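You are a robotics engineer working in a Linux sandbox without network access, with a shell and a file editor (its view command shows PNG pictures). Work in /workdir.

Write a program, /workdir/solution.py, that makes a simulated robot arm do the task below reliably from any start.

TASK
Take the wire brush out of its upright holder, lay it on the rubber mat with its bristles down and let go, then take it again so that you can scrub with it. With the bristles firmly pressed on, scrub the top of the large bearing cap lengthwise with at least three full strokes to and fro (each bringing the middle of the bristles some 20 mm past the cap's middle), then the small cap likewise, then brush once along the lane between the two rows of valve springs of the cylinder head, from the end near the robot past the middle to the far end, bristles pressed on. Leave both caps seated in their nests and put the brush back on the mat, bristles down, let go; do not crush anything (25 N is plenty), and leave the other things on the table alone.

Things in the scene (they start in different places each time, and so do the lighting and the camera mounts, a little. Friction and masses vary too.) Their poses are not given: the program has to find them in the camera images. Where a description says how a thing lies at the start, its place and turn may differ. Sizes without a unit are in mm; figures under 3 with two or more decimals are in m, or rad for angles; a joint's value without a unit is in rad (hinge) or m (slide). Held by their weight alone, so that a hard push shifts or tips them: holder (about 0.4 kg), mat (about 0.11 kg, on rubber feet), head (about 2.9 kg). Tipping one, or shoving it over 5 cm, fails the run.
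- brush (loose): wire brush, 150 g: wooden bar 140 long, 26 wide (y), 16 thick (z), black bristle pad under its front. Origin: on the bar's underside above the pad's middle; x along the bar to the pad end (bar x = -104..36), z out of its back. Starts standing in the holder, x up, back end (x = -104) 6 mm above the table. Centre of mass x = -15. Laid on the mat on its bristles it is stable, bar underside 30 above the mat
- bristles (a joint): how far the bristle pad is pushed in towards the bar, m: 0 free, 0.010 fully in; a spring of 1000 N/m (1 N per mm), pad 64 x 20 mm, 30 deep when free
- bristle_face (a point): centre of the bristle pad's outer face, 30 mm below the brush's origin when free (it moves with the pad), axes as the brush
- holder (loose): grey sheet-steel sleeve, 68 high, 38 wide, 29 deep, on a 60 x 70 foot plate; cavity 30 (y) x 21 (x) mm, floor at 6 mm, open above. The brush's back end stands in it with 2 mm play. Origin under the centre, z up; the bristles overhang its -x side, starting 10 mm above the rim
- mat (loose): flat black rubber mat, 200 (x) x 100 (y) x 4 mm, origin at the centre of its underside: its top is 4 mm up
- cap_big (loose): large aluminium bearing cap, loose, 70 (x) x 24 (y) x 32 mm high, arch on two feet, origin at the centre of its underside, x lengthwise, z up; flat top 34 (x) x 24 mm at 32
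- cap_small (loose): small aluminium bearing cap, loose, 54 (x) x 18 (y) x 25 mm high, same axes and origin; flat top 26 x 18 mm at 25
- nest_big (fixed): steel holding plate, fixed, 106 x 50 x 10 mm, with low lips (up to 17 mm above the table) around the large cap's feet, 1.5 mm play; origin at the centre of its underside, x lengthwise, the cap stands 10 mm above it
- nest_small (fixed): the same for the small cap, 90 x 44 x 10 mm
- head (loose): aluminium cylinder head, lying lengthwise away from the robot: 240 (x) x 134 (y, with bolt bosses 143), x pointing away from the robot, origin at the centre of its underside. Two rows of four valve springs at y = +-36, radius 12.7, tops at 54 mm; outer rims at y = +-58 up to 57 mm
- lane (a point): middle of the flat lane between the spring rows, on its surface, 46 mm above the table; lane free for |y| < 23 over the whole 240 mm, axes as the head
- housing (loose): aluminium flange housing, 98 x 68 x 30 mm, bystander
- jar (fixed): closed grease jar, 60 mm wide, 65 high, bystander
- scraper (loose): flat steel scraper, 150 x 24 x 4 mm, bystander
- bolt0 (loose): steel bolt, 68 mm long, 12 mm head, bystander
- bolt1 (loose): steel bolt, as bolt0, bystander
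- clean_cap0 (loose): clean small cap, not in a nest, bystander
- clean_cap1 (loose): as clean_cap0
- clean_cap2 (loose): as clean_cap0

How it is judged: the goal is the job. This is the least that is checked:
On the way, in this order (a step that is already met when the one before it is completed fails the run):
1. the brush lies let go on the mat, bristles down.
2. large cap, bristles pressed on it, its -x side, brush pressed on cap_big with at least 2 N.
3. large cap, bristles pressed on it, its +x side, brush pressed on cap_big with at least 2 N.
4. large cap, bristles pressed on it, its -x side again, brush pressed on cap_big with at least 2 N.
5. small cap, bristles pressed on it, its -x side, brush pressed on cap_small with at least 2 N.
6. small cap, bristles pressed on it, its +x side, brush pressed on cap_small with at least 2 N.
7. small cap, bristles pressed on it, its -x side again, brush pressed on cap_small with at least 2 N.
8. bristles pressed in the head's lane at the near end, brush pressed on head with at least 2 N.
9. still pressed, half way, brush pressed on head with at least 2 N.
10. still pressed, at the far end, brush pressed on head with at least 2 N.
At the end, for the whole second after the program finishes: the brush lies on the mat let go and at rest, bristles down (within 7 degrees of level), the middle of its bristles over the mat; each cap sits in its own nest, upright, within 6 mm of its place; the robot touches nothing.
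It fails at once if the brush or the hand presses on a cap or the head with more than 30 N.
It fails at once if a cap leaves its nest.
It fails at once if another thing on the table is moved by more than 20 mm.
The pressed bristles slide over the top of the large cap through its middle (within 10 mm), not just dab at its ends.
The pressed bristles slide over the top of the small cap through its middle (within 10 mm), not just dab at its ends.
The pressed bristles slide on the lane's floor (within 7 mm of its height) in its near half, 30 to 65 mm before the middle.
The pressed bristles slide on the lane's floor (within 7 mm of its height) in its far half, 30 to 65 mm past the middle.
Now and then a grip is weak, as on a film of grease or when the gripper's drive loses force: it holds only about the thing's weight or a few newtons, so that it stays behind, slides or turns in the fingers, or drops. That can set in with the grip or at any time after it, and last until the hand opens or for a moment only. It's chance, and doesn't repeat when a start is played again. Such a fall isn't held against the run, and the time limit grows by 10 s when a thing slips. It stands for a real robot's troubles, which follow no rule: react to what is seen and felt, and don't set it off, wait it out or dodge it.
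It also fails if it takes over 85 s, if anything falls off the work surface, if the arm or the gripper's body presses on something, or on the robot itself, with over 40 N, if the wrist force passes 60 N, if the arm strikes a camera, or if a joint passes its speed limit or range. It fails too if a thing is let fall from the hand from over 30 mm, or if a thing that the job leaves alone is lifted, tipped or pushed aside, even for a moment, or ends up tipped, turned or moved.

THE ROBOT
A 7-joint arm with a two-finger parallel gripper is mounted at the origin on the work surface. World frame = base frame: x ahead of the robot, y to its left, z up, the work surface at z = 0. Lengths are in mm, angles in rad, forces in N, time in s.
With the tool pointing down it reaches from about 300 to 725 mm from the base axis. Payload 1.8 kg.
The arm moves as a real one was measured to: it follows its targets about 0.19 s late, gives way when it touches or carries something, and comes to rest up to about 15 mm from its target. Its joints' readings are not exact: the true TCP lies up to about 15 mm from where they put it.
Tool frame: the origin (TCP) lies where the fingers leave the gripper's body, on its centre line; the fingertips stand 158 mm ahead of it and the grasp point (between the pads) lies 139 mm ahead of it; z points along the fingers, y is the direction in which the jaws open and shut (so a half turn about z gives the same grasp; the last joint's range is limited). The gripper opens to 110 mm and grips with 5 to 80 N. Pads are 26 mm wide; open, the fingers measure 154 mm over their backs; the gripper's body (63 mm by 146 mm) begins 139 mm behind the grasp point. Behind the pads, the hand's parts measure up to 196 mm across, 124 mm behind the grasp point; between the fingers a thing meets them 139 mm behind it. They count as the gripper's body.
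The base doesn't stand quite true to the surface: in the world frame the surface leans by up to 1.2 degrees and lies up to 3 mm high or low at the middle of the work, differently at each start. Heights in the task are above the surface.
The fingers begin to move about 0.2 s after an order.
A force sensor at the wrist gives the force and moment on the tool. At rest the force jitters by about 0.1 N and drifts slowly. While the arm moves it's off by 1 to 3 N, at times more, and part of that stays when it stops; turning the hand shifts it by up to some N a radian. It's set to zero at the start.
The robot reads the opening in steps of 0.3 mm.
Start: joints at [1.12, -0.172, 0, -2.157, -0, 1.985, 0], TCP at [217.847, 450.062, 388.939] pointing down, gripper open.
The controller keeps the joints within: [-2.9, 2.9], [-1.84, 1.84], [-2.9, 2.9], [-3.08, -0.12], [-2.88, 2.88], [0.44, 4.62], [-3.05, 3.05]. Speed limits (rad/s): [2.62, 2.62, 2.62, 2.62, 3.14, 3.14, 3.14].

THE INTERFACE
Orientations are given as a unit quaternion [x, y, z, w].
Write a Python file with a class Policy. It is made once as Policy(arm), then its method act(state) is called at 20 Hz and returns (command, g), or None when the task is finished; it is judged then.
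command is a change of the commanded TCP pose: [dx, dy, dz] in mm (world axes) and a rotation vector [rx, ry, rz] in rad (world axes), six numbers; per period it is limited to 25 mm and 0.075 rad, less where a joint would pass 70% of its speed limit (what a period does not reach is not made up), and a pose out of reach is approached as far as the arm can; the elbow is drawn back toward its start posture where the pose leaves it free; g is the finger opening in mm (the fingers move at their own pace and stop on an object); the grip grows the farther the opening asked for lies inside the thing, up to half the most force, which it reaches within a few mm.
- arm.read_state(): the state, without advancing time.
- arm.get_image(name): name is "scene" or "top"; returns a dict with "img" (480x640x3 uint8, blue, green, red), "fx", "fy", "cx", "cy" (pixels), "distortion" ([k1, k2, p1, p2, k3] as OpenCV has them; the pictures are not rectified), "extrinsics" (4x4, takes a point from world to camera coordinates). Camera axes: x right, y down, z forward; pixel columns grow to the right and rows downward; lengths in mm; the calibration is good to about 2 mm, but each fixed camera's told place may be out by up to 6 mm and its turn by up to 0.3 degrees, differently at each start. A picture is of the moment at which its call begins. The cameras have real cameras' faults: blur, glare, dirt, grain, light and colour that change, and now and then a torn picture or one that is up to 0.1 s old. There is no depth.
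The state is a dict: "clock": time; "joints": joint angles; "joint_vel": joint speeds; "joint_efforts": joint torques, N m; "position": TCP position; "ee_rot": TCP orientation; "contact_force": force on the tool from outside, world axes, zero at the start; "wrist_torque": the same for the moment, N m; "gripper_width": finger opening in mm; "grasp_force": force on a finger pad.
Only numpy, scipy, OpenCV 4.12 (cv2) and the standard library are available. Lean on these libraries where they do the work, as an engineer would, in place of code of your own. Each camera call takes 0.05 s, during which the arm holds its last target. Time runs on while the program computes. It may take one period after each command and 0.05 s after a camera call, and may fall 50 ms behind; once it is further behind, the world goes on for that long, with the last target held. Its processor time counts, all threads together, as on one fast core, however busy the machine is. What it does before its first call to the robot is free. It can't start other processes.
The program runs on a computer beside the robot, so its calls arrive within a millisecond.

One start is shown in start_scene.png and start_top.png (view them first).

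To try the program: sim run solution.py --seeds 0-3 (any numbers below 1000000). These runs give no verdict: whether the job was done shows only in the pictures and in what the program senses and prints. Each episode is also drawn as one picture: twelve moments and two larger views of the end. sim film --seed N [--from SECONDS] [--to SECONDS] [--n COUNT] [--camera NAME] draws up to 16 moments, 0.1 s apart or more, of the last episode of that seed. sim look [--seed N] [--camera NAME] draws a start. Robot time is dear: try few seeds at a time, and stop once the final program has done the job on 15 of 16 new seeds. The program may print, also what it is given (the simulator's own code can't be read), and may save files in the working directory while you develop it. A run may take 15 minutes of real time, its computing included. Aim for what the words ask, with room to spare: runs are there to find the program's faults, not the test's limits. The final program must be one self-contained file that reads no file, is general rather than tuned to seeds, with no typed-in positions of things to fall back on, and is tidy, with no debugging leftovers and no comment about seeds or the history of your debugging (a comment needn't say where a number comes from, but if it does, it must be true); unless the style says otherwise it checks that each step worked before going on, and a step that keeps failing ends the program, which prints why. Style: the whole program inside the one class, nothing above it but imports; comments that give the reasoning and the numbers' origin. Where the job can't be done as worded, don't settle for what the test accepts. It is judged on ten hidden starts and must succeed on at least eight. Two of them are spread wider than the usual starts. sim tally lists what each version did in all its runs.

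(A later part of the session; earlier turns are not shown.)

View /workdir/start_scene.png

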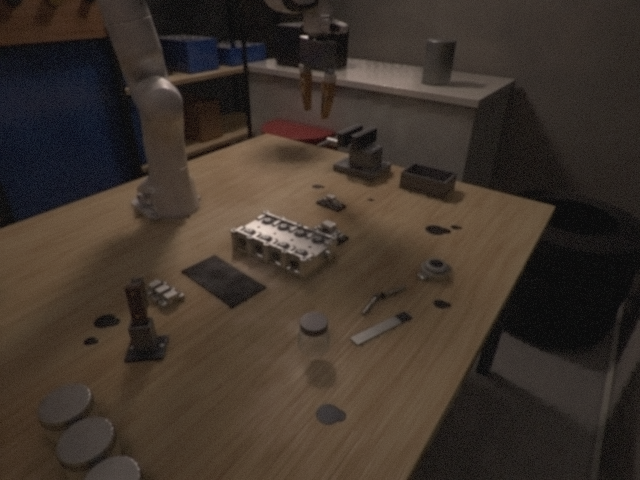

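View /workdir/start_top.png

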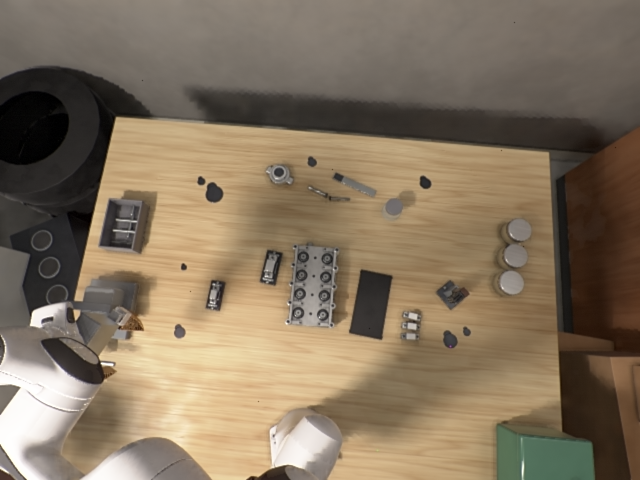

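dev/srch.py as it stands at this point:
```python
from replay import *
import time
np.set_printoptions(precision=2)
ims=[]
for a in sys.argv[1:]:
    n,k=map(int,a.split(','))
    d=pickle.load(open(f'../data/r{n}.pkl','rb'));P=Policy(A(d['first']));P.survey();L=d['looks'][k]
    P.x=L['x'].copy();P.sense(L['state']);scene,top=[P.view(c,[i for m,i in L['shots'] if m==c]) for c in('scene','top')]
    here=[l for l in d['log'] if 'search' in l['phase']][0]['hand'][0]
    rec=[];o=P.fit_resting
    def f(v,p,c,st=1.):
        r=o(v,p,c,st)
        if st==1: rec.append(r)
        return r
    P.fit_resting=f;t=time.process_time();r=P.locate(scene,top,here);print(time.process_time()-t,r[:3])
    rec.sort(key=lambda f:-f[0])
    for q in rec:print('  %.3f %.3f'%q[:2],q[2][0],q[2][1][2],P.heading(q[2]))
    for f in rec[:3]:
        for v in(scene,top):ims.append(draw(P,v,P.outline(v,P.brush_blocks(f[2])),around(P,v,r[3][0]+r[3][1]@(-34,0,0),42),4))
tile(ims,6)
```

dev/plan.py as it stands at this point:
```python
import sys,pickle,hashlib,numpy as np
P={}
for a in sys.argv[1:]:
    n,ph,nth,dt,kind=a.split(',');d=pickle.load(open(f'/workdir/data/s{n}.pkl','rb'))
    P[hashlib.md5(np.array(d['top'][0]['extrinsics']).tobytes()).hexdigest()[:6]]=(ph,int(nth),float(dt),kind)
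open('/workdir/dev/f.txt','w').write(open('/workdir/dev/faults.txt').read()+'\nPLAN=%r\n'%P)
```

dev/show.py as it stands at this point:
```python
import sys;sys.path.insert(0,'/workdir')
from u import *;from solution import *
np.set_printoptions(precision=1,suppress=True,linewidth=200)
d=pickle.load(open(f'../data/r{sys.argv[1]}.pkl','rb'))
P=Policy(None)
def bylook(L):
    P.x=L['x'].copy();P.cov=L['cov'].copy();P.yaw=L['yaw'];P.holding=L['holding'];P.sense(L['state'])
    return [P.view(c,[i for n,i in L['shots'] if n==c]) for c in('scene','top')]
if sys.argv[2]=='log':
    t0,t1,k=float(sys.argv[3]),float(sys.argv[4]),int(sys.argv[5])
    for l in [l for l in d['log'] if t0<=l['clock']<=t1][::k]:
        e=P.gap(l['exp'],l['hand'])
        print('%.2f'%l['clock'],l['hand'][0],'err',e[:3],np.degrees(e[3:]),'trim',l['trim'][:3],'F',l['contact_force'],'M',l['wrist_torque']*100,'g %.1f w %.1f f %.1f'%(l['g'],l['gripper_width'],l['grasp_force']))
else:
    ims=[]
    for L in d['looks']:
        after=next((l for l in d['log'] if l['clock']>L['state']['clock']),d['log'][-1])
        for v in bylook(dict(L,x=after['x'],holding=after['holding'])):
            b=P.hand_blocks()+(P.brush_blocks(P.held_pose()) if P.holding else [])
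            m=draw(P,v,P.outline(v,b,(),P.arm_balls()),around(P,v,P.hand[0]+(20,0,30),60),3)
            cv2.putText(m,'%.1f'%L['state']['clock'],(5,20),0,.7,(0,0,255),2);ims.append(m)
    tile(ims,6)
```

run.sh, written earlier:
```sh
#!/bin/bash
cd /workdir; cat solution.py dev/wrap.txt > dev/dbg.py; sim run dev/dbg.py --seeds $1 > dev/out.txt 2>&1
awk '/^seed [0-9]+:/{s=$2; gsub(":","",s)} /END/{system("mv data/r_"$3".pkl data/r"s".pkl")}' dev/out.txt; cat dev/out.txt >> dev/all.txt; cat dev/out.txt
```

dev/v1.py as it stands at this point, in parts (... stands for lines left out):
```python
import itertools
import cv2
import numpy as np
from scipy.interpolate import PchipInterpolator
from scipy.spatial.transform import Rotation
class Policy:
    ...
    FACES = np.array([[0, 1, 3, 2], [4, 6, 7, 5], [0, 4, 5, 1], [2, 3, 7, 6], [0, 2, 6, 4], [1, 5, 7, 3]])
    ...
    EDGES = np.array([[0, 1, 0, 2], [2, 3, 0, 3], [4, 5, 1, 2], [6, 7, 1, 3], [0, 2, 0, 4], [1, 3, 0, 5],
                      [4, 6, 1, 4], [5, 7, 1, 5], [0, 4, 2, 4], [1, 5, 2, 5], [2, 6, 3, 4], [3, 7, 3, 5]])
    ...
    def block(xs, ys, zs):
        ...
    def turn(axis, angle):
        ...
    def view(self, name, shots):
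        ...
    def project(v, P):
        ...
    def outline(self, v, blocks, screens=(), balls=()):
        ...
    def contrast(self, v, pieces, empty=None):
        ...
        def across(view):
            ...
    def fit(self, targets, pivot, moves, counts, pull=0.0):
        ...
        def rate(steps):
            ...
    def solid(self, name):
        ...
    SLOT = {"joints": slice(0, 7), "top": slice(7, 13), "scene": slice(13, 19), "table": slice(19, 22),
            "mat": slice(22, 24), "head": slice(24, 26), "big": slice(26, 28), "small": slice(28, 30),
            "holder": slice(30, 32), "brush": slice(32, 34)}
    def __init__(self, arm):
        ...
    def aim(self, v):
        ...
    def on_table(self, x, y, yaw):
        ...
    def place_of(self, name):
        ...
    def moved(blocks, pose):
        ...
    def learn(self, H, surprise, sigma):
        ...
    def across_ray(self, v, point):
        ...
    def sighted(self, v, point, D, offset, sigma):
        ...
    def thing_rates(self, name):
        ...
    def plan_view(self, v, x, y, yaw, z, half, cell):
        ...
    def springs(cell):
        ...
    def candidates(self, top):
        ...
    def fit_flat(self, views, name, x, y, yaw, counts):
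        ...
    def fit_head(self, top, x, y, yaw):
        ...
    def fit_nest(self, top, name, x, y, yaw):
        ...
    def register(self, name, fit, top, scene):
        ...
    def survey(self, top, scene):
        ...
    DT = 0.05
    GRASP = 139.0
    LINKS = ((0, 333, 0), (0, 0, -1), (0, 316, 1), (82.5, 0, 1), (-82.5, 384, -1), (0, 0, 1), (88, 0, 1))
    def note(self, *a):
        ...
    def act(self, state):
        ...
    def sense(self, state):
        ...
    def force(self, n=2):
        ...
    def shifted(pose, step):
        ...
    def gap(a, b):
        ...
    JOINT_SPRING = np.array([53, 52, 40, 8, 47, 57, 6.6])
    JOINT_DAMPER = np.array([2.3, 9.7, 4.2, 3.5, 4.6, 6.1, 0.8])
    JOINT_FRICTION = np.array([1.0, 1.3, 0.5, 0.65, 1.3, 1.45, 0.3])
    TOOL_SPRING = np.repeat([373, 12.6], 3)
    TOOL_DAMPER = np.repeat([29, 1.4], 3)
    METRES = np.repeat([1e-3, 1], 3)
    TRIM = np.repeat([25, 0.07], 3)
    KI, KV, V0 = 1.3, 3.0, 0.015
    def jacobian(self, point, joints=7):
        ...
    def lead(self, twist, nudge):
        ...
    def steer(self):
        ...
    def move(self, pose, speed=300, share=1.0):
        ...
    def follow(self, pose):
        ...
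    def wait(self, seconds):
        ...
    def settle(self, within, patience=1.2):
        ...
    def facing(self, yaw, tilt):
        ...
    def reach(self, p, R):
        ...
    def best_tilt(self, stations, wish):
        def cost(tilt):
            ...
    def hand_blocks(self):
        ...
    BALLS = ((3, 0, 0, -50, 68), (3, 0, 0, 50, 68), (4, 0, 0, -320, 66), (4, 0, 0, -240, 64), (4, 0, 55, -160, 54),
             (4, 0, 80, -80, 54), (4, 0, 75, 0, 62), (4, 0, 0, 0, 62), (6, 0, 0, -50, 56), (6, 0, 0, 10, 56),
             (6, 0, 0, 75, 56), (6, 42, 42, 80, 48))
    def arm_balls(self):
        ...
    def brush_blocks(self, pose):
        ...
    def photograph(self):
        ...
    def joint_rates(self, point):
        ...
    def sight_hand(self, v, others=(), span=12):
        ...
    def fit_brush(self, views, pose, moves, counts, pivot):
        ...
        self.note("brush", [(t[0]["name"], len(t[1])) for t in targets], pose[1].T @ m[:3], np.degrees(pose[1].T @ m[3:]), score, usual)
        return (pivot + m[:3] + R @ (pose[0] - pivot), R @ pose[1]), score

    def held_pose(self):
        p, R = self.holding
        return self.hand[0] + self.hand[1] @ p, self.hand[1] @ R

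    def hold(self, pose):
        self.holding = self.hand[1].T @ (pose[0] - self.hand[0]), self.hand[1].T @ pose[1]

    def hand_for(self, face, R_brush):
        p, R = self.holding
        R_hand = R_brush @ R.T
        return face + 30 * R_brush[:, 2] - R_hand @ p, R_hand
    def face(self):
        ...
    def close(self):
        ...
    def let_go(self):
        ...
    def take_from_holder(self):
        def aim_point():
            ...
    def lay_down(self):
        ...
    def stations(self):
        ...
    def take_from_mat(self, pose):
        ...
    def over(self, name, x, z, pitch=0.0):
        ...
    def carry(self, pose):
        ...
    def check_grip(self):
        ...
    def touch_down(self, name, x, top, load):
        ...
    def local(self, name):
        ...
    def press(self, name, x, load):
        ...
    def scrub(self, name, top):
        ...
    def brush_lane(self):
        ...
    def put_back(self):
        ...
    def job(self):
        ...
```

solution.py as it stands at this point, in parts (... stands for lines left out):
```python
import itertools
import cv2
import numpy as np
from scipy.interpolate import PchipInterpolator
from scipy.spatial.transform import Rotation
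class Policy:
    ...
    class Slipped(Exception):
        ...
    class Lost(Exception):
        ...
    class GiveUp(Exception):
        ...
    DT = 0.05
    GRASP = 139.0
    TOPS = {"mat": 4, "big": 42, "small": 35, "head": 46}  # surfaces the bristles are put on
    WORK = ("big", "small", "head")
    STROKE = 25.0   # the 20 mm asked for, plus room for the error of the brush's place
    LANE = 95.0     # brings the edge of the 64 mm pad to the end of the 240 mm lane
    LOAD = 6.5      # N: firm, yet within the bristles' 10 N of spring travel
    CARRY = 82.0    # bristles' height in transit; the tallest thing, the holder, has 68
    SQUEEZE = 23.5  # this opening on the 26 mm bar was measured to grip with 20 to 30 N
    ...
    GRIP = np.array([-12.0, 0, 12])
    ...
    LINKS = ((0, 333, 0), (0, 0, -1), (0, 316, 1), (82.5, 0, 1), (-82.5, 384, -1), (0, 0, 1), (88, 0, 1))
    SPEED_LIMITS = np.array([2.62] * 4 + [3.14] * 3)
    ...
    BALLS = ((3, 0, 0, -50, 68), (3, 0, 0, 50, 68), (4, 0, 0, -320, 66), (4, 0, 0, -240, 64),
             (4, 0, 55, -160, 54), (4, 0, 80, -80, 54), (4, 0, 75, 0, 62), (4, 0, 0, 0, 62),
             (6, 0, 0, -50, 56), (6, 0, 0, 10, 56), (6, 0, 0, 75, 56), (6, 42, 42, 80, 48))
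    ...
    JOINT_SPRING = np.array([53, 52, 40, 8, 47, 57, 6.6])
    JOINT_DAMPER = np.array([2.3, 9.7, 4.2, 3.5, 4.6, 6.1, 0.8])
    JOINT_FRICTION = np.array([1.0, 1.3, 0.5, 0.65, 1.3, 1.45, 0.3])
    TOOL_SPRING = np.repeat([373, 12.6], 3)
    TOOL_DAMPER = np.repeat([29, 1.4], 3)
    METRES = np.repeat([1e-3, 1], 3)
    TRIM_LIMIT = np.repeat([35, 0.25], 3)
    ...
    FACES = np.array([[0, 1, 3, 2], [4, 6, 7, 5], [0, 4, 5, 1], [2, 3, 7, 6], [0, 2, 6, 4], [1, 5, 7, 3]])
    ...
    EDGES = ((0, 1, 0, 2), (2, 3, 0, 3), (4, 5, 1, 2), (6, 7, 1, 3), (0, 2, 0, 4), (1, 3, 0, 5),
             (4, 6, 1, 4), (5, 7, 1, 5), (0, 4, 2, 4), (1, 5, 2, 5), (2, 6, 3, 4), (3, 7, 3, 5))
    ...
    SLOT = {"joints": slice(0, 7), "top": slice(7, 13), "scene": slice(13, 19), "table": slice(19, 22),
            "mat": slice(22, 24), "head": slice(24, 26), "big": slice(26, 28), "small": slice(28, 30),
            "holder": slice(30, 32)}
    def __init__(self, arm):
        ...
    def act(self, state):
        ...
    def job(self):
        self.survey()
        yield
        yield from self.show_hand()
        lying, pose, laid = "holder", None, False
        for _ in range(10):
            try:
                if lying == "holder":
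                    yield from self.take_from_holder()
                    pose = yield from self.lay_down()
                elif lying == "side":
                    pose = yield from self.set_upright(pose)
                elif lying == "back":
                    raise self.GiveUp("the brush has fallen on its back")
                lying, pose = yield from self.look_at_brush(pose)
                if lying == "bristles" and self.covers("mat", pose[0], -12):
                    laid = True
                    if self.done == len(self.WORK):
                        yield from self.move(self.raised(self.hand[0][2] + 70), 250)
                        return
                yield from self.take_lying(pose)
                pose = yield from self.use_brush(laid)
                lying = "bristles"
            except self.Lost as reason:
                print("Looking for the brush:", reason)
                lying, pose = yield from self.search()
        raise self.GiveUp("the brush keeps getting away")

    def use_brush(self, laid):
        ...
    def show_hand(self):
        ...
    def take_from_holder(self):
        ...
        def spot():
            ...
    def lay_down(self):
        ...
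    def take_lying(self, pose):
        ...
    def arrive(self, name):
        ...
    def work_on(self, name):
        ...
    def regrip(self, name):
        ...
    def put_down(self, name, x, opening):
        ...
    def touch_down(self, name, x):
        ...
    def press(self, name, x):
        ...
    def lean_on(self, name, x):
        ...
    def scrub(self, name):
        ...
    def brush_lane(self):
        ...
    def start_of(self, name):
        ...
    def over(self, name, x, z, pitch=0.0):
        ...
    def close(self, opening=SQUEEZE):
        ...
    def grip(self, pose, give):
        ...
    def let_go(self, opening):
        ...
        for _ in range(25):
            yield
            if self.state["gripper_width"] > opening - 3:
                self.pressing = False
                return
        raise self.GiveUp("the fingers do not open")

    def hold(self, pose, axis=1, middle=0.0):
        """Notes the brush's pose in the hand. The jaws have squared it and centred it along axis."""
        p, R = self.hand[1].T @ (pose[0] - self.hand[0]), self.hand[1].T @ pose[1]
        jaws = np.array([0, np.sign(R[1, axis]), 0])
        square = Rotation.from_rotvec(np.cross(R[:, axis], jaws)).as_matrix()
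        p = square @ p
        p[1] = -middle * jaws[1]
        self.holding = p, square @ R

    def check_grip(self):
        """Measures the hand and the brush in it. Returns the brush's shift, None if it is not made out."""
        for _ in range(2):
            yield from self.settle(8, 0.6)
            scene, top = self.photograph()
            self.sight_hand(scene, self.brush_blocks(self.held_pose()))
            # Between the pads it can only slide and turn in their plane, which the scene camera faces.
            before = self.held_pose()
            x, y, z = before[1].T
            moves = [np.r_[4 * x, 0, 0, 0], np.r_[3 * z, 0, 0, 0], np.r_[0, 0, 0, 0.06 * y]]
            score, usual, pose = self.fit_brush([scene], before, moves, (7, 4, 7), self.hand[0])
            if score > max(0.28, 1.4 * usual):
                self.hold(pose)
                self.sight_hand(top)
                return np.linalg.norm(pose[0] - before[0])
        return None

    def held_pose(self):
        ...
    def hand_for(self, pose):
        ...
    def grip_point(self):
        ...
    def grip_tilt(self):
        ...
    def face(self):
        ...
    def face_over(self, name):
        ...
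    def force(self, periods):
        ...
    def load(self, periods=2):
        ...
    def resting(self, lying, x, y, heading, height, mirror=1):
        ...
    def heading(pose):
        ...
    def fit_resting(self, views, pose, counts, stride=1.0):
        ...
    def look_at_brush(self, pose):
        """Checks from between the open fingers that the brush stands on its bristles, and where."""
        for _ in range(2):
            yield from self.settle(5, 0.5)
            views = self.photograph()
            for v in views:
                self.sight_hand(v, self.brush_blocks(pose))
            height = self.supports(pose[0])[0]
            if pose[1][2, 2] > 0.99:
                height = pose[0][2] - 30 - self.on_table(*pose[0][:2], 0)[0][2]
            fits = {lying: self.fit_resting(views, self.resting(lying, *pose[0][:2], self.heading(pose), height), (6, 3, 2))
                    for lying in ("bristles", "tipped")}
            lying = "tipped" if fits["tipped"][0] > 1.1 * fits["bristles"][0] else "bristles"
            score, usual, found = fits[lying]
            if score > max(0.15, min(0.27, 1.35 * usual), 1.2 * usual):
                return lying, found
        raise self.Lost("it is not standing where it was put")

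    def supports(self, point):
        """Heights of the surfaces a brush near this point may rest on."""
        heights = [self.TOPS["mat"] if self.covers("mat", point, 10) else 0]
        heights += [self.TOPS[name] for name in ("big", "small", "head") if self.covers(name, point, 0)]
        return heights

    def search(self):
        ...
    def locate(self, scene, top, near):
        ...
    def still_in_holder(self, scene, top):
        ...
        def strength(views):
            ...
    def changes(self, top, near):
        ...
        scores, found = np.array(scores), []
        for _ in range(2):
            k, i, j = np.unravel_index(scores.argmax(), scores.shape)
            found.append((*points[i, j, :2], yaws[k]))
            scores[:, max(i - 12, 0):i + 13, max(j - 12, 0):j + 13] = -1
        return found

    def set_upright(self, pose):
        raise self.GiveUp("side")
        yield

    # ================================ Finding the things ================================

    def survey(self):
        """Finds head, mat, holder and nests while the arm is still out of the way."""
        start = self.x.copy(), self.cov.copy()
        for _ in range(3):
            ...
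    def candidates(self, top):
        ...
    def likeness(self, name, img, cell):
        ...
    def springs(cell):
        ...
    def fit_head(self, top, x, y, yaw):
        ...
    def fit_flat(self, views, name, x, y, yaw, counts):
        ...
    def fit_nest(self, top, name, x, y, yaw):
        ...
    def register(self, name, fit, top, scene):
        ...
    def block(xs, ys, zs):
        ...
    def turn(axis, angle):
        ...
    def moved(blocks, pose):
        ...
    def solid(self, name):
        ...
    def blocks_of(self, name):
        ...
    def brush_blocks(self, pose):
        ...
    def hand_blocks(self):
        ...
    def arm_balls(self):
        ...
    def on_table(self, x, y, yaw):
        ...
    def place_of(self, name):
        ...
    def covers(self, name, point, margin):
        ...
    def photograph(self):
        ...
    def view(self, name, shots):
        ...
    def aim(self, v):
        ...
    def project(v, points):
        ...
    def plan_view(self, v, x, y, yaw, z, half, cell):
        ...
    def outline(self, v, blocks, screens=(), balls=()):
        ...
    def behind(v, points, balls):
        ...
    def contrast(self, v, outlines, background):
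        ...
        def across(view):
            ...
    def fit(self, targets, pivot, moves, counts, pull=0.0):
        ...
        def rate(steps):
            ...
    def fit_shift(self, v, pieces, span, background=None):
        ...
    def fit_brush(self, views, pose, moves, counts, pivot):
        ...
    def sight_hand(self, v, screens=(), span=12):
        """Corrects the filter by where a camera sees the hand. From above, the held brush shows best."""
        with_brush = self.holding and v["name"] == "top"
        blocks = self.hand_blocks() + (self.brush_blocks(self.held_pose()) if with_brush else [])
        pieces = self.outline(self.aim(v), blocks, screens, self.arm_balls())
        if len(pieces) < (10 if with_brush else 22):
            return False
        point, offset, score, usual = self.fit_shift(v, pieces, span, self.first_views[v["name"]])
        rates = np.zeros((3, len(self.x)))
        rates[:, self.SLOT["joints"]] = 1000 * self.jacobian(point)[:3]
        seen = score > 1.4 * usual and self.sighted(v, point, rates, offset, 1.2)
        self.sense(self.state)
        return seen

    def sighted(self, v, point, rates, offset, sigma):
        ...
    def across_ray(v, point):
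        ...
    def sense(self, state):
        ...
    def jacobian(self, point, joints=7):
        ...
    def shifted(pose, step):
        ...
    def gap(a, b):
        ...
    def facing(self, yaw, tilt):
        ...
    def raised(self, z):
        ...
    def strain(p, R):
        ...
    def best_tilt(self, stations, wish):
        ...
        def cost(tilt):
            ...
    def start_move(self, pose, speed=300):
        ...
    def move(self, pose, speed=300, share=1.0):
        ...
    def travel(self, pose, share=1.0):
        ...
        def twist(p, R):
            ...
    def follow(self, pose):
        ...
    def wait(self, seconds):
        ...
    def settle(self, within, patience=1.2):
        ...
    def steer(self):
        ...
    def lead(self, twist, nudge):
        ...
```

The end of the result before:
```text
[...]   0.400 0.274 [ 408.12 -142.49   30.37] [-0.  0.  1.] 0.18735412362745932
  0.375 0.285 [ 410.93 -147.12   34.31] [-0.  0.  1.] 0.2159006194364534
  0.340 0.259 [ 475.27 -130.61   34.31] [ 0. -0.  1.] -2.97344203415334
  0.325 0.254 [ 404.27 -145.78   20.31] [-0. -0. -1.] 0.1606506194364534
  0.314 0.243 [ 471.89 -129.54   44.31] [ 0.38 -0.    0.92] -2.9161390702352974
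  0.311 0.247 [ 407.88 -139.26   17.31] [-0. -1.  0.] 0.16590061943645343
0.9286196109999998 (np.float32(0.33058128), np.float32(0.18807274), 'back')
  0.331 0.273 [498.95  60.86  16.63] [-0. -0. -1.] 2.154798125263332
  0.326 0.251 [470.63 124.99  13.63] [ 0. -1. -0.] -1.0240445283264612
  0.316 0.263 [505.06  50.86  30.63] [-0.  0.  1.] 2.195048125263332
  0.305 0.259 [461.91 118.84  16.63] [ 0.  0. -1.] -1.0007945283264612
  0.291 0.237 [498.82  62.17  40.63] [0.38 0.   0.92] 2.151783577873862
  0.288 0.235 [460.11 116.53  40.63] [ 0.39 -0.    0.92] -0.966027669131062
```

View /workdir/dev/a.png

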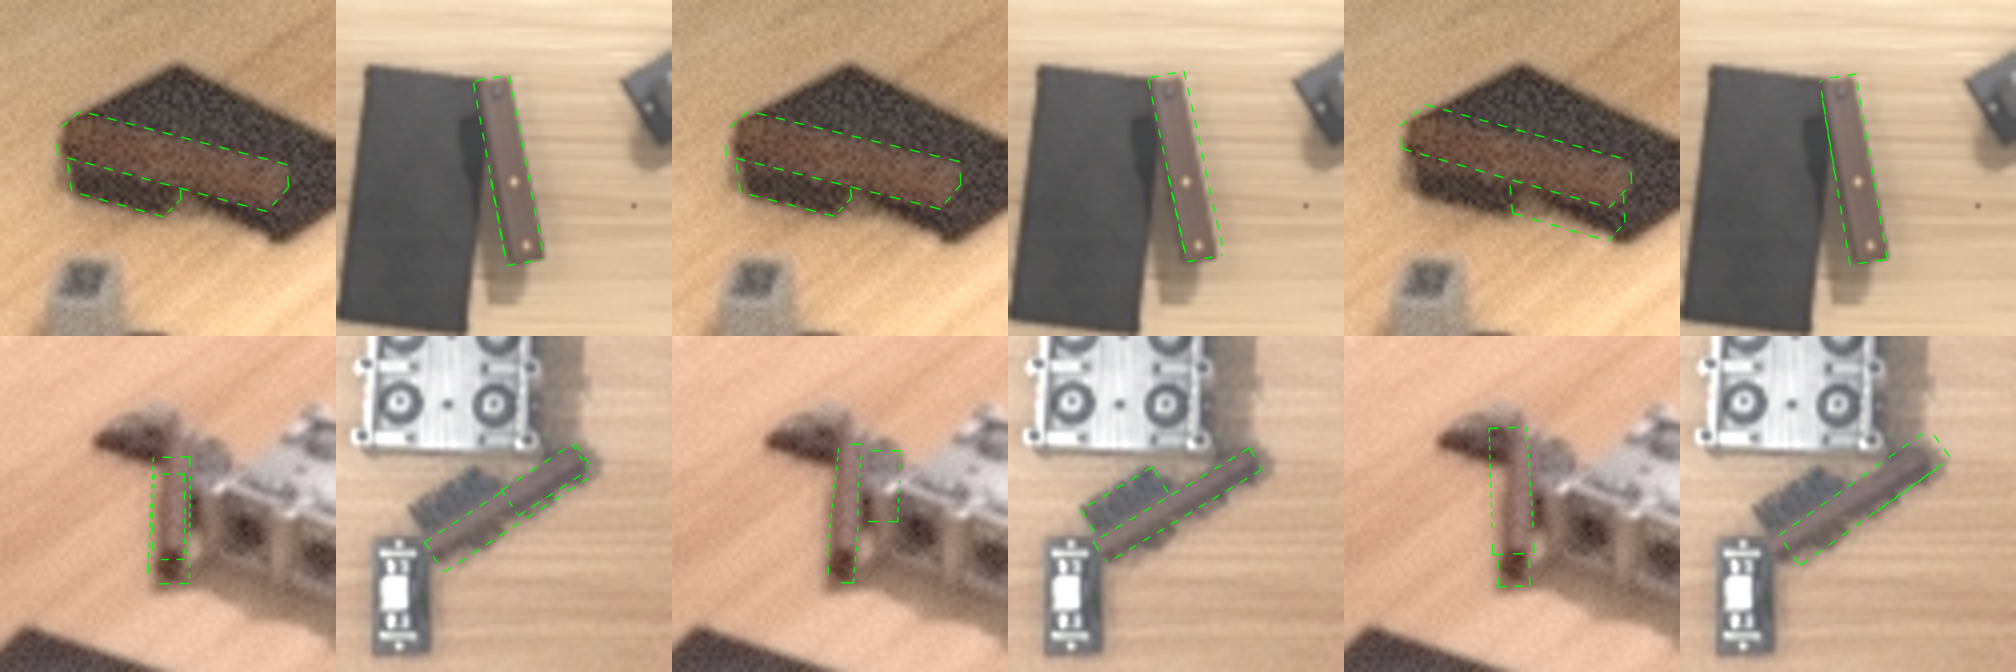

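```bash
cd /workdir && python3 - <<'E'
s=open('solution.py').read()
def rep(a,b):
    global s
    assert s.count(a)==1,a
    s=s.replace(a,b)
rep('''                elif lying == "side":
                    pose = yield from self.set_upright(pose)
                elif lying == "back":
                    raise self.GiveUp("the brush has fallen on its back")
''','''                elif lying in ("side", "back"):
                    # Righting it would take a level hand, whose body would be in the table.
                    raise self.GiveUp("the brush has fallen over and cannot be righted")
''')
rep('''    def set_upright(self, pose):
        raise self.GiveUp("side")
        yield

''','')
rep('''    def hold(self, pose, axis=1, middle=0.0):
        """Notes the brush's pose in the hand. The jaws have squared it and centred it along axis."""''','''    def hold(self, pose):
        """Notes the brush's pose in the hand. The jaws have squared it and centred it."""''')
rep('''        jaws = np.array([0, np.sign(R[1, axis]), 0])
        square = Rotation.from_rotvec(np.cross(R[:, axis], jaws)).as_matrix()
        p = square @ p
        p[1] = -middle * jaws[1]
        self.holding = p, square @ R
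''','''        square = Rotation.from_rotvec(np.cross(R[:, 1], (0, np.sign(R[1, 1]), 0))).as_matrix()
        self.holding = square @ p * (1, 0, 1), square @ R
''')
rep('score > max(0.15, min(0.27, 1.35 * usual), 1.2 * usual)','score > max(0.15, 1.25 * usual)')
rep('max(0.28, 1.4 * usual)','max(0.22, 1.4 * usual)')
rep('seen = score > 1.4 * usual and','seen = score > max(0.12, 1.4 * usual) and')
rep('''        heights = [self.TOPS["mat"] if self.covers("mat", point, 10) else 0]
        heights += [self.TOPS[name] for name in ("big", "small", "head") if self.covers(name, point, 0)]
        return heights
''','''        heights = [top for name, top in self.TOPS.items() if self.covers(name, point, 10)]
        return heights if self.covers("mat", point, -25) else heights + [0]
''')
rep('''            height = self.supports(pose[0])[0]
''','''            height = self.TOPS["mat"] * self.covers("mat", pose[0], 0)
''')
open('solution.py','w').write(s)
w=open('dev/wrap.txt').read()
w=w.replace("looks=s.looks,","looks=s.looks[-11:],")
open('dev/wrap.txt','w').write(w)
E
cd dev; python3 srch.py 14,-1 | head -3; python3 plan.py 11,scrub,1,1.5,grease 14,lay_down,1,1.2,drop 15,brush_lane,1,1.5,grease 16,take_lying/grip,1,0,weak; grep -A12 -n 'seed 1[34]' all.txt | grep -E 'FAULT' ; ./run.sh 11-11 dev/f.txt | grep -v '~hand'
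```

```text
1.28539542 (np.float32(0.40049452), np.float32(0.15467352), 'bristles')
  0.400 0.291 [ 407.98 -142.84   30.31] [-0.  0.  1.] 0.1861506194364534
  0.400 0.274 [ 408.12 -142.49   30.37] [-0.  0.  1.] 0.18735412362745932
746-    11.36 FAULT drop
seed 11: ran (64.63 s, 0.38 s of it while the program computed)
  peaks (forces smoothed over 0.04 s; joint_speed as a share of its limit): {'wrist_N': 10.54, 'joint_speed': 0.69}
  printed:
    0.72  > show_hand
    5.03  > take_from_holder
    10.32  > lay_down
    15.22  > look_at_brush
    15.93  ~brush [-4.7  0.8 -0. ] [0.  0.  1.4] 0.21 0.14
    15.93  ~brush [ 0.4 -0.3 -0.2] [-0.6 -0.  -1.3] 0.16 0.13
    15.93  > take_lying
    18.38  > use_brush/arrive
    21.77  ~brush [ 4.2 -0.  -0.8] [-0.   1.7 -0. ] 0.53 0.21
    23.88  ~touch big [ 1.6  0.5 -6.4] 2.55
    25.38 FAULT grease
    Taking a new grip: the hand sinks past the brush
    27.27  ~brush [ 2.7  0.  15.6] [ -0.  -25.8  -0. ] 0.35 0.16
    30.23  ~touch big [ 1.  -0.7 -4.4] 2.16
    33.92  ~brush [ 0.4  0.  -1.4] [-0.   1.7  0. ] 0.51 0.21
    35.12  ~touch big [ 0.7  1.2 -3.1] 2.36
    39.83 WORK big x -24.10 28.29 |y| 1.84 F [3.8 5.6 7.1] lev -0.65 -2.52 grip 19.39 [-12.8   0.   13.7]
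    41.77  ~brush [ 1.7  0.  -1. ] [0.  0.5 0. ] 0.34 0.18
    44.08  ~touch small [ 0.7  0.8 -4.1] 2.20
    48.77 WORK small x -24.44 28.31 |y| 2.31 F [3.9 5.5 7.3] lev -1.68 -4.96 grip 19.41 [-14.7  -0.   14.6]
    51.67  ~brush [-0.7 -0.  -0.9] [ 0.  -0.5  0. ] 0.54 0.23
    53.62  ~touch head [ 0.9  0.4 -2.7] 2.27
    57.17 WORK head x -90.25 96.85 |y| 1.74 F [4.4 5.9 6.8] lev -0.46 -0.64 grip 19.43 [-13.8  -0.   15.6]
    59.73  ~brush [ 1.4  0.  -1. ] [0. 0. 0.] 0.57 0.25
    61.73  ~touch mat [ 0.7  0.6 -2.9] 2.45
    62.23  > look_at_brush
    62.52  ~brush [-4.2  1.4 -0. ] [-0.  -0.   0.9] 0.29 0.17
    62.52  ~brush [-11.5  -2.2   4.8] [-2.1  0.  -5.2] 0.23 0.15
    62.52  > 
    END 63.3 878e13 [ 0.  -0.   0.4 -0.3  1.  -0.7 -0.1] [-2.6  0.   0. ]
seed 11 drawn, picture: /workdir/pics/film_37_11.png
1 run
```

```bash
cd /workdir/dev; ./run.sh 14-16 dev/f.txt | grep -v '~hand'
```

View /workdir/pics/film_37_11.png

```text
seed 14: ran (17.04 s, 0.89 s of it while the program computed)
  peaks (forces smoothed over 0.04 s; joint_speed as a share of its limit): {'wrist_N': 7.7, 'joint_speed': 0.44}
  printed:
    0.77  > show_hand
    4.32  > take_from_holder
    10.72  > lay_down
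    11.92 FAULT drop
    Looking for the brush: it left the fingers
    12.72  > search/let_go
    Giving up: the brush has fallen over and cannot be righted
    15.27  > 
    END 15.1 199cab [ 0.3 -0.4  0.2 -0.5  1.2 -0.8 -0.1] [-0.2  0.1 -0.3]
seed 15: ran (64.38 s, 0.58 s of it while the program computed)
  peaks (forces smoothed over 0.04 s; joint_speed as a share of its limit): {'wrist_N': 7.58, 'joint_speed': 0.57}
  printed:
    0.78  > show_hand
    4.33  > take_from_holder
    The grip is weak; trying again.
    12.48  > lay_down
    17.08  > look_at_brush
    17.78  ~brush [1.2 1.4 0. ] [-0.  -0.   2.3] 0.39 0.27
    17.78  ~brush [ 5.9 -4.4 -2.5] [-1.8  0.1 -4.4] 0.35 0.26
    17.78  > take_lying
    20.43  > use_brush/arrive
    23.13  ~brush [-4.   0.   1.5] [0.  0.2 0. ] 0.43 0.20
    25.18  ~touch big [ 0.7 -1.1 -1.7] 2.21
    29.88 WORK big x -24.65 28.24 |y| 1.72 F [4.4 5.6 7.4] lev 0.81 0.53 grip 20.17 [-7.5  0.   9.5]
    31.88  ~brush [0.8 0.  1.5] [0. 0. 0.] 0.39 0.18
    33.88  ~touch small [0.8 0.3 1.1] 2.03
    38.58 WORK small x -24.64 28.06 |y| 2.16 F [3.9 5.7 7.5] lev 3.25 2.50 grip 20.13 [-8.3  0.   8. ]
    41.18  ~brush [-0.8 -0.  -3.2] [0.  1.7 0. ] 0.44 0.19
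    42.88  ~touch head [ 0.5 -0.  -4. ] 2.41
    44.38 FAULT grease
    Taking a new grip: the hand sinks past the brush
    46.28  ~brush [-2.7  0.   3.1] [0.  7.4 0. ] 0.25 0.15
    48.98  ~touch head [ 0.5 -0.8 -8.3] 2.37
    51.88  ~brush [6.8 0.  0.2] [ 0.   1.7 -0. ] 0.38 0.17
    53.68  ~touch head [ 0.5 -0.1 -1.6] 2.29
    57.23 WORK head x -90.75 96.87 |y| 0.83 F [4.7 5.8 6.8] lev 0.79 0.82 grip 19.03 [-19.3  -0.   11.9]
    59.28  ~brush [ 1.2 -0.  -3.4] [0. 0. 0.] 0.31 0.14
    61.48  ~touch mat [ 0.5 -0.5 -2.7] 2.86
    61.98  > look_at_brush
    62.28  ~brush [ 0.3 -9.5 -0.1] [ 0.   0.1 -6.7] 0.32 0.22
    62.28  ~brush [-12.   -0.1   5. ] [ 0.5 -0.   1.3] 0.25 0.16
    62.28  > 
    END 63.0 dbb41e [-0.1 -0.2  0.4 -0.3  1.  -0.8 -0.2] [-0.7  0.   0.9]
seed 16: ran (54.08 s, 0.48 s of it while the program computed)
  peaks (forces smoothed over 0.04 s; joint_speed as a share of its limit): {'wrist_N': 7.7, 'joint_speed': 0.6}
  printed:
    0.72  > show_hand
    4.38  > take_from_holder
    10.82  > lay_down
    15.43  > look_at_brush
    16.12  ~brush [ 3.5  1.8 -0. ] [-0.  0.  1.] 0.46 0.29
    16.12  ~brush [-5.8  0.4  2.4] [-0.5 -0.  -1.3] 0.39 0.28
    16.12  > take_lying
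    17.62 FAULT weak
    The grip is weak; trying again.
    20.18  > use_brush/arrive
    23.43  ~brush [-1.   0.  -2.2] [ 0.  1. -0.] 0.34 0.16
    25.62  ~touch big [ 1.6  0.7 -3.9] 2.56
    30.32 WORK big x -24.90 28.28 |y| 2.63 F [3.8 5.8 7.2] lev -1.36 -3.82 grip 22.55 [-11.4   0.   13.7]
    32.48  ~brush [-0.5  0.   1.3] [-0.  -1.2  0. ] 0.35 0.18
    34.38  ~touch small [-0.1  1.6 -2.2] 2.75
    39.08 WORK small x -25.09 29.22 |y| 3.51 F [4.2 5.7 7. ] lev 0.59 -1.61 grip 22.56 [-10.7  -0.   12.7]
    41.33  ~brush [ 1.7  0.  -0.7] [ 0.   1.2 -0. ] 0.43 0.20
    42.92  ~touch head [ 1.7 -0.6 -0.8] 2.15
    46.48 WORK head x -89.22 96.87 |y| 2.90 F [3.7 5.7 6.6] lev 1.48 0.81 grip 22.82 [-12.7   0.   13.1]
    49.08  ~brush [ 2.7 -0.  -0.9] [-0.  -0.5  0. ] 0.46 0.18
    51.23  ~touch mat [ 0.6  0.1 -2.6] 2.68
    51.73  > look_at_brush
    52.03  ~brush [ 3.5  1.5 -0. ] [-0.   0.   0.4] 0.43 0.25
    52.03  ~brush [-10.1  -1.7   4.2] [-1.5 -0.  -3.6] 0.36 0.23
    52.03  > 
    END 52.8 f35ac9 [ 0.4  0.1 -0.  -0.3  1.  -0.2 -0.2] [ 0.4  0.2 -0.4]
seed 14 drawn, picture: /workdir/pics/film_40_14.png
seed 15 drawn, picture: /workdir/pics/film_40_15.png
seed 16 drawn, picture: /workdir/pics/film_40_16.png
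3 run
```

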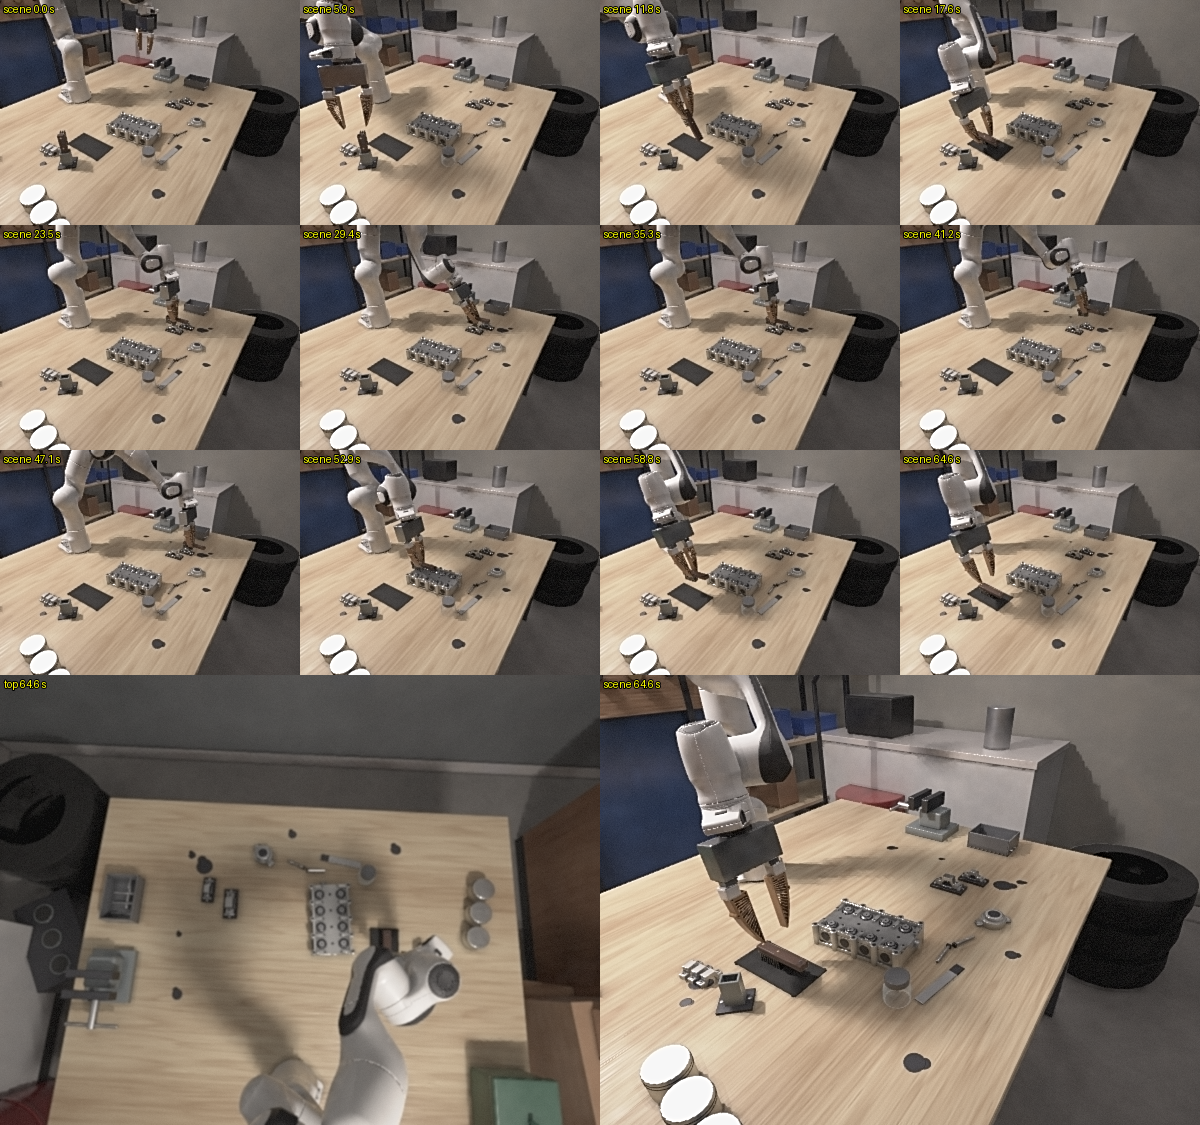

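```bash
cd /workdir/dev; python3 show.py 15 log 8.0 11.6 2 | cut -c1-190; python3 srch.py 14,-1
```

View /workdir/dev/a.png

View /workdir/pics/film_40_15.png

```text
8.03 [ 562.2 -336.4  120.5] err [-0.4  0.4 -0.9] [0.1 0.1 0.1] trim [-1.4  1.   3.6] F [ 0.4 -0.8  0.2] M [ -7.1 -41.1  -2.7] g 23.5 w 75.9 f 0.0
8.13 [ 562.2 -336.4  120.6] err [-0.4  0.4 -0.8] [0.1 0.1 0.1] trim [-1.3  0.9  3.7] F [ 0.4 -0.6  0.1] M [ -7.2 -41.1  -3.2] g 23.5 w 50.0 f 0.0
8.23 [ 562.3 -336.3  120.9] err [-0.3  0.5 -0.6] [0.1 0.1 0.1] trim [-1.3  0.8  3.8] F [ 0.5 -0.7  0.1] M [ -9.3 -40.4  -2.9] g 23.5 w 26.9 f 0.0
8.33 [ 562.3 -336.2  120.8] err [-0.3  0.6 -0.6] [0.1 0.1 0.1] trim [-1.2  0.8  3.8] F [ 0.4 -0.5 -0.1] M [  1.  -48.4  -4.1] g 23.5 w 24.2 f 25.5
8.43 [ 562.4 -336.1  120.8] err [-0.2  0.7 -0.6] [0.2 0.1 0.1] trim [-1.2  0.7  3.8] F [ 0.3 -0.6 -0.1] M [  2.7 -44.3  -4.5] g 23.5 w 24.2 f 25.1
8.53 [ 562.8 -336.1  120.3] err [0.2 0.7 2.1] [0.1 0.  0.1] trim [-1.2  0.6  3.8] F [ 0.2 -0.4  1.8] M [ 13.9 -26.3  -4. ] g 23.5 w 24.5 f 20.1
8.63 [ 564.2 -336.5  119.1] err [1.5 0.2 4.5] [ 0.  -0.2  0.1] trim [-1.4  0.5  3.8] F [0.4 0.3 2.1] M [ 18.5 -30.7  -4.9] g 23.5 w 24.5 f 19.5
8.73 [ 565.  -336.7  117.5] err [2.3 0.1 6.5] [-0.1 -0.4  0. ] trim [-1.6  0.5  3.8] F [ 0.5 -0.1  2.1] M [ 17.  -30.5  -4.8] g 23.5 w 24.5 f 19.5
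8.83 [ 564.9 -336.6  115.1] err [2.3 0.2 7.7] [-0.1 -0.5  0.1] trim [-1.9  0.5  3.8] F [ 0.1 -0.3  1.8] M [ 15.6 -29.7  -4.9] g 62.0 w 24.5 f 19.5
8.93 [ 564.2 -336.4  113.8] err [1.6 0.3 6.1] [-0.1 -0.4  0.1] trim [-2.2  0.5  3.8] F [ 0.1 -0.5 -0.4] M [  0.9 -41.6  -4. ] g 62.0 w 24.5 f 19.5
9.03 [ 563.5 -336.5  114.1] err [0.9 0.3 3.1] [-0.  -0.3  0.1] trim [-2.3  0.4  3.8] F [ 0.5 -0.9 -0.5] M [ -5.3 -39.5  -3.5] g 62.0 w 33.7 f 0.0
9.13 [ 562.7 -336.6  116.6] err [0.1 0.2 0.6] [ 0.  -0.1  0.2] trim [-2.3  0.4  3.8] F [ 0.2 -0.7 -0.4] M [ -7.3 -39.5  -3.4] g 62.0 w 57.7 f 0.0
9.23 [ 562.3 -336.6  120.6] err [-0.3  0.2  0.8] [0.1 0.  0.1] trim [-2.3  0.4  3.7] F [ 0.2 -0.9  0.5] M [ -6.3 -38.6  -3.3] g 62.0 w 61.5 f 0.0
9.33 [ 562.4 -336.6  122.8] err [-0.2  0.2  2. ] [0.1 0.  0.1] trim [-2.3  0.4  3.5] F [ 0.8 -1.   0.6] M [-12.3 -48.8  -3.1] g 62.0 w 62.0 f 0.0
9.43 [ 562.3 -336.7  122.7] err [-0.3  0.1  1.7] [0.1 0.  0. ] trim [-2.2  0.3  3.3] F [ 0.6 -0.7  0. ] M [ -9.4 -44.9  -3.2] g 62.0 w 62.0 f 0.0
9.53 [ 562.2 -336.8  122.7] err [-0.4 -0.   1.4] [ 0.1  0.1 -0. ] trim [-2.2  0.3  3.1] F [ 0.2 -0.7 -0. ] M [ -6.2 -39.8  -3.8] g 62.0 w 62.0 f 0.0
9.63 [ 562.1 -336.9  122.6] err [-0.5 -0.1  1.2] [0.1 0.1 0. ] trim [-2.1  0.4  2.9] F [ 0.1 -0.8 -0.1] M [ -7.5 -40.3  -2.9] g 62.0 w 62.0 f 0.0
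9.73 [ 562.2 -336.8  122.5] err [-0.5 -0.1  1.1] [0.1 0.  0. ] trim [-2.1  0.4  2.8] F [ 0.2 -0.6 -0. ] M [ -7.4 -39.8  -2.9] g 62.0 w 62.0 f 0.0
10.03 [ 561.8 -337.5  122.5] err [-0.8 -0.7  1. ] [ 0.1  0.1 -0.1] trim [-2.   0.5  2.6] F [ 0.4 -0.8 -0. ] M [ -7.  -40.7  -2.8] g 62.0 w 62.0 f 0.0
10.13 [ 562.  -337.1  122.4] err [-0.6 -0.4  1. ] [ 0.1  0.1 -0. ] trim [-1.9  0.5  2.5] F [ 0.2 -1.   0.1] M [ -9.3 -39.5  -2.1] g 62.0 w 62.0 f 0.0
10.23 [ 562.6 -336.3  122.3] err [-0.   0.5  0.9] [ 0.2 -0.   0. ] trim [-1.8  0.5  2.4] F [ 0.1 -0.8  0.1] M [ -5.7 -41.8  -3.2] g 62.0 w 62.0 f 0.0
10.33 [ 562.7 -336.1  122.3] err [0.1 0.7 0.9] [0.1 0.  0.1] trim [-1.9  0.4  2.3] F [ 0.3 -0.8 -0.1] M [ -7.5 -40.4  -3.5] g 62.0 w 62.0 f 0.0
10.43 [ 562.6 -336.3  122.3] err [0.  0.5 0.9] [0.1 0.  0.1] trim [-1.9  0.3  2.2] F [ 0.3 -0.6  0.1] M [ -7.9 -39.9  -2.5] g 62.0 w 62.0 f 0.0
10.53 [ 562.7 -336.2  122.3] err [0.1 0.6 0.8] [0.1 0.  0.1] trim [-1.9  0.3  2. ] F [ 0.2 -0.5  0.1] M [ -6.8 -40.8  -3.7] g 62.0 w 62.0 f 0.0
10.63 [ 562.7 -336.2  122.2] err [0.1 0.6 0.8] [ 0.2 -0.   0.1] trim [-1.9  0.2  1.9] F [ 0.3 -0.4  0.2] M [ -6.7 -40.8  -3.2] g 23.5 w 62.0 f 0.0
10.73 [ 562.5 -336.6  122.1] err [-0.1  0.2  0.7] [0.1 0.  0. ] trim [-1.9  0.1  1.8] F [ 0.5 -0.5  0. ] M [ -7.8 -39.7  -3.4] g 23.5 w 62.0 f 0.0
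10.83 [ 562.3 -336.9  122.1] err [-0.3 -0.1  0.6] [0.1 0.1 0. ] trim [-1.9  0.1  1.8] F [ 0.2 -0.8 -0. ] M [ -8.  -39.9  -2.5] g 23.5 w 52.8 f 0.0
10.93 [ 562.4 -336.7  122. ] err [-0.2  0.1  0.6] [0.1 0.1 0. ] trim [-1.8  0.1  1.7] F [ 0.3 -0.6 -0.1] M [ -6.8 -40.2  -3. ] g 23.5 w 28.0 f 0.0
11.03 [ 562.5 -336.5  121.9] err [-0.1  0.3  0.5] [0.1 0.  0. ] trim [-1.8  0.1  1.6] F [-0.1 -0.6  0.3] M [-12.1 -30.1  -1. ] g 23.5 w 24.5 f 22.2
11.13 [ 562.4 -336.7  121.9] err [-0.2  0.2  0.5] [0.1 0.  0. ] trim [-1.8  0.1  1.6] F [ 0.2 -0.7  1. ] M [  0.2 -34.1  -3.6] g 23.5 w 24.2 f 26.0
11.23 [ 562.4 -336.7  121.8] err [-0.2  0.2  1.8] [0.1 0.  0. ] trim [-1.8  0.1  1.6] F [-0.  -0.5  2.8] M [  5.2 -18.5  -4.3] g 23.5 w 24.2 f 26.3
11.33 [ 563.4 -337.1  121.6] err [ 0.8 -0.3  5.2] [-0.  -0.1 -0. ] trim [-1.8  0.1  1.6] F [-0.6 -0.1  6.3] M [37.  30.5 -5.2] g 23.5 w 24.2 f 26.3
11.43 [ 563.8 -337.1  121.7] err [ 1.3 -0.3  7.4] [-0.1 -0.2  0. ] trim [-2.   0.1  1.6] F [-0.7 -0.4  4.9] M [24.6 41.7 -4.4] g 23.5 w 24.2 f 26.3
11.53 [ 563.6 -337.   122. ] err [ 1.1 -0.2  6.2] [-0.  -0.2 -0. ] trim [-2.1  0.1  1.6] F [-0.7 -0.4  0.5] M [ 5.4  3.3 -3.6] g 23.5 w 24.2 f 26.2
0.5458337600000003 (np.float32(0.38462752), np.float32(0.22214726), 'side')
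  0.385 0.297 [437.41  -2.03  12.63] [ 0.  1. -0.] 0.4404468682070275
  0.384 0.297 [437.27  -2.33  12.6 ] [ 0.  1. -0.] 0.44454872251506294
  0.357 0.296 [427.86  14.62  15.63] [ 0. -0. -1.] 0.3874468682070274
  0.345 0.291 [493.05  39.49  15.6 ] [-0.  0. -1.] -2.7720439310747307
  0.345 0.294 [492.88  39.8   15.63] [-0.  0. -1.] -2.7658957853827655
  0.333 0.283 [436.19   4.69  12.63] [ 0. -1.  0.] 0.5276968682070274
```

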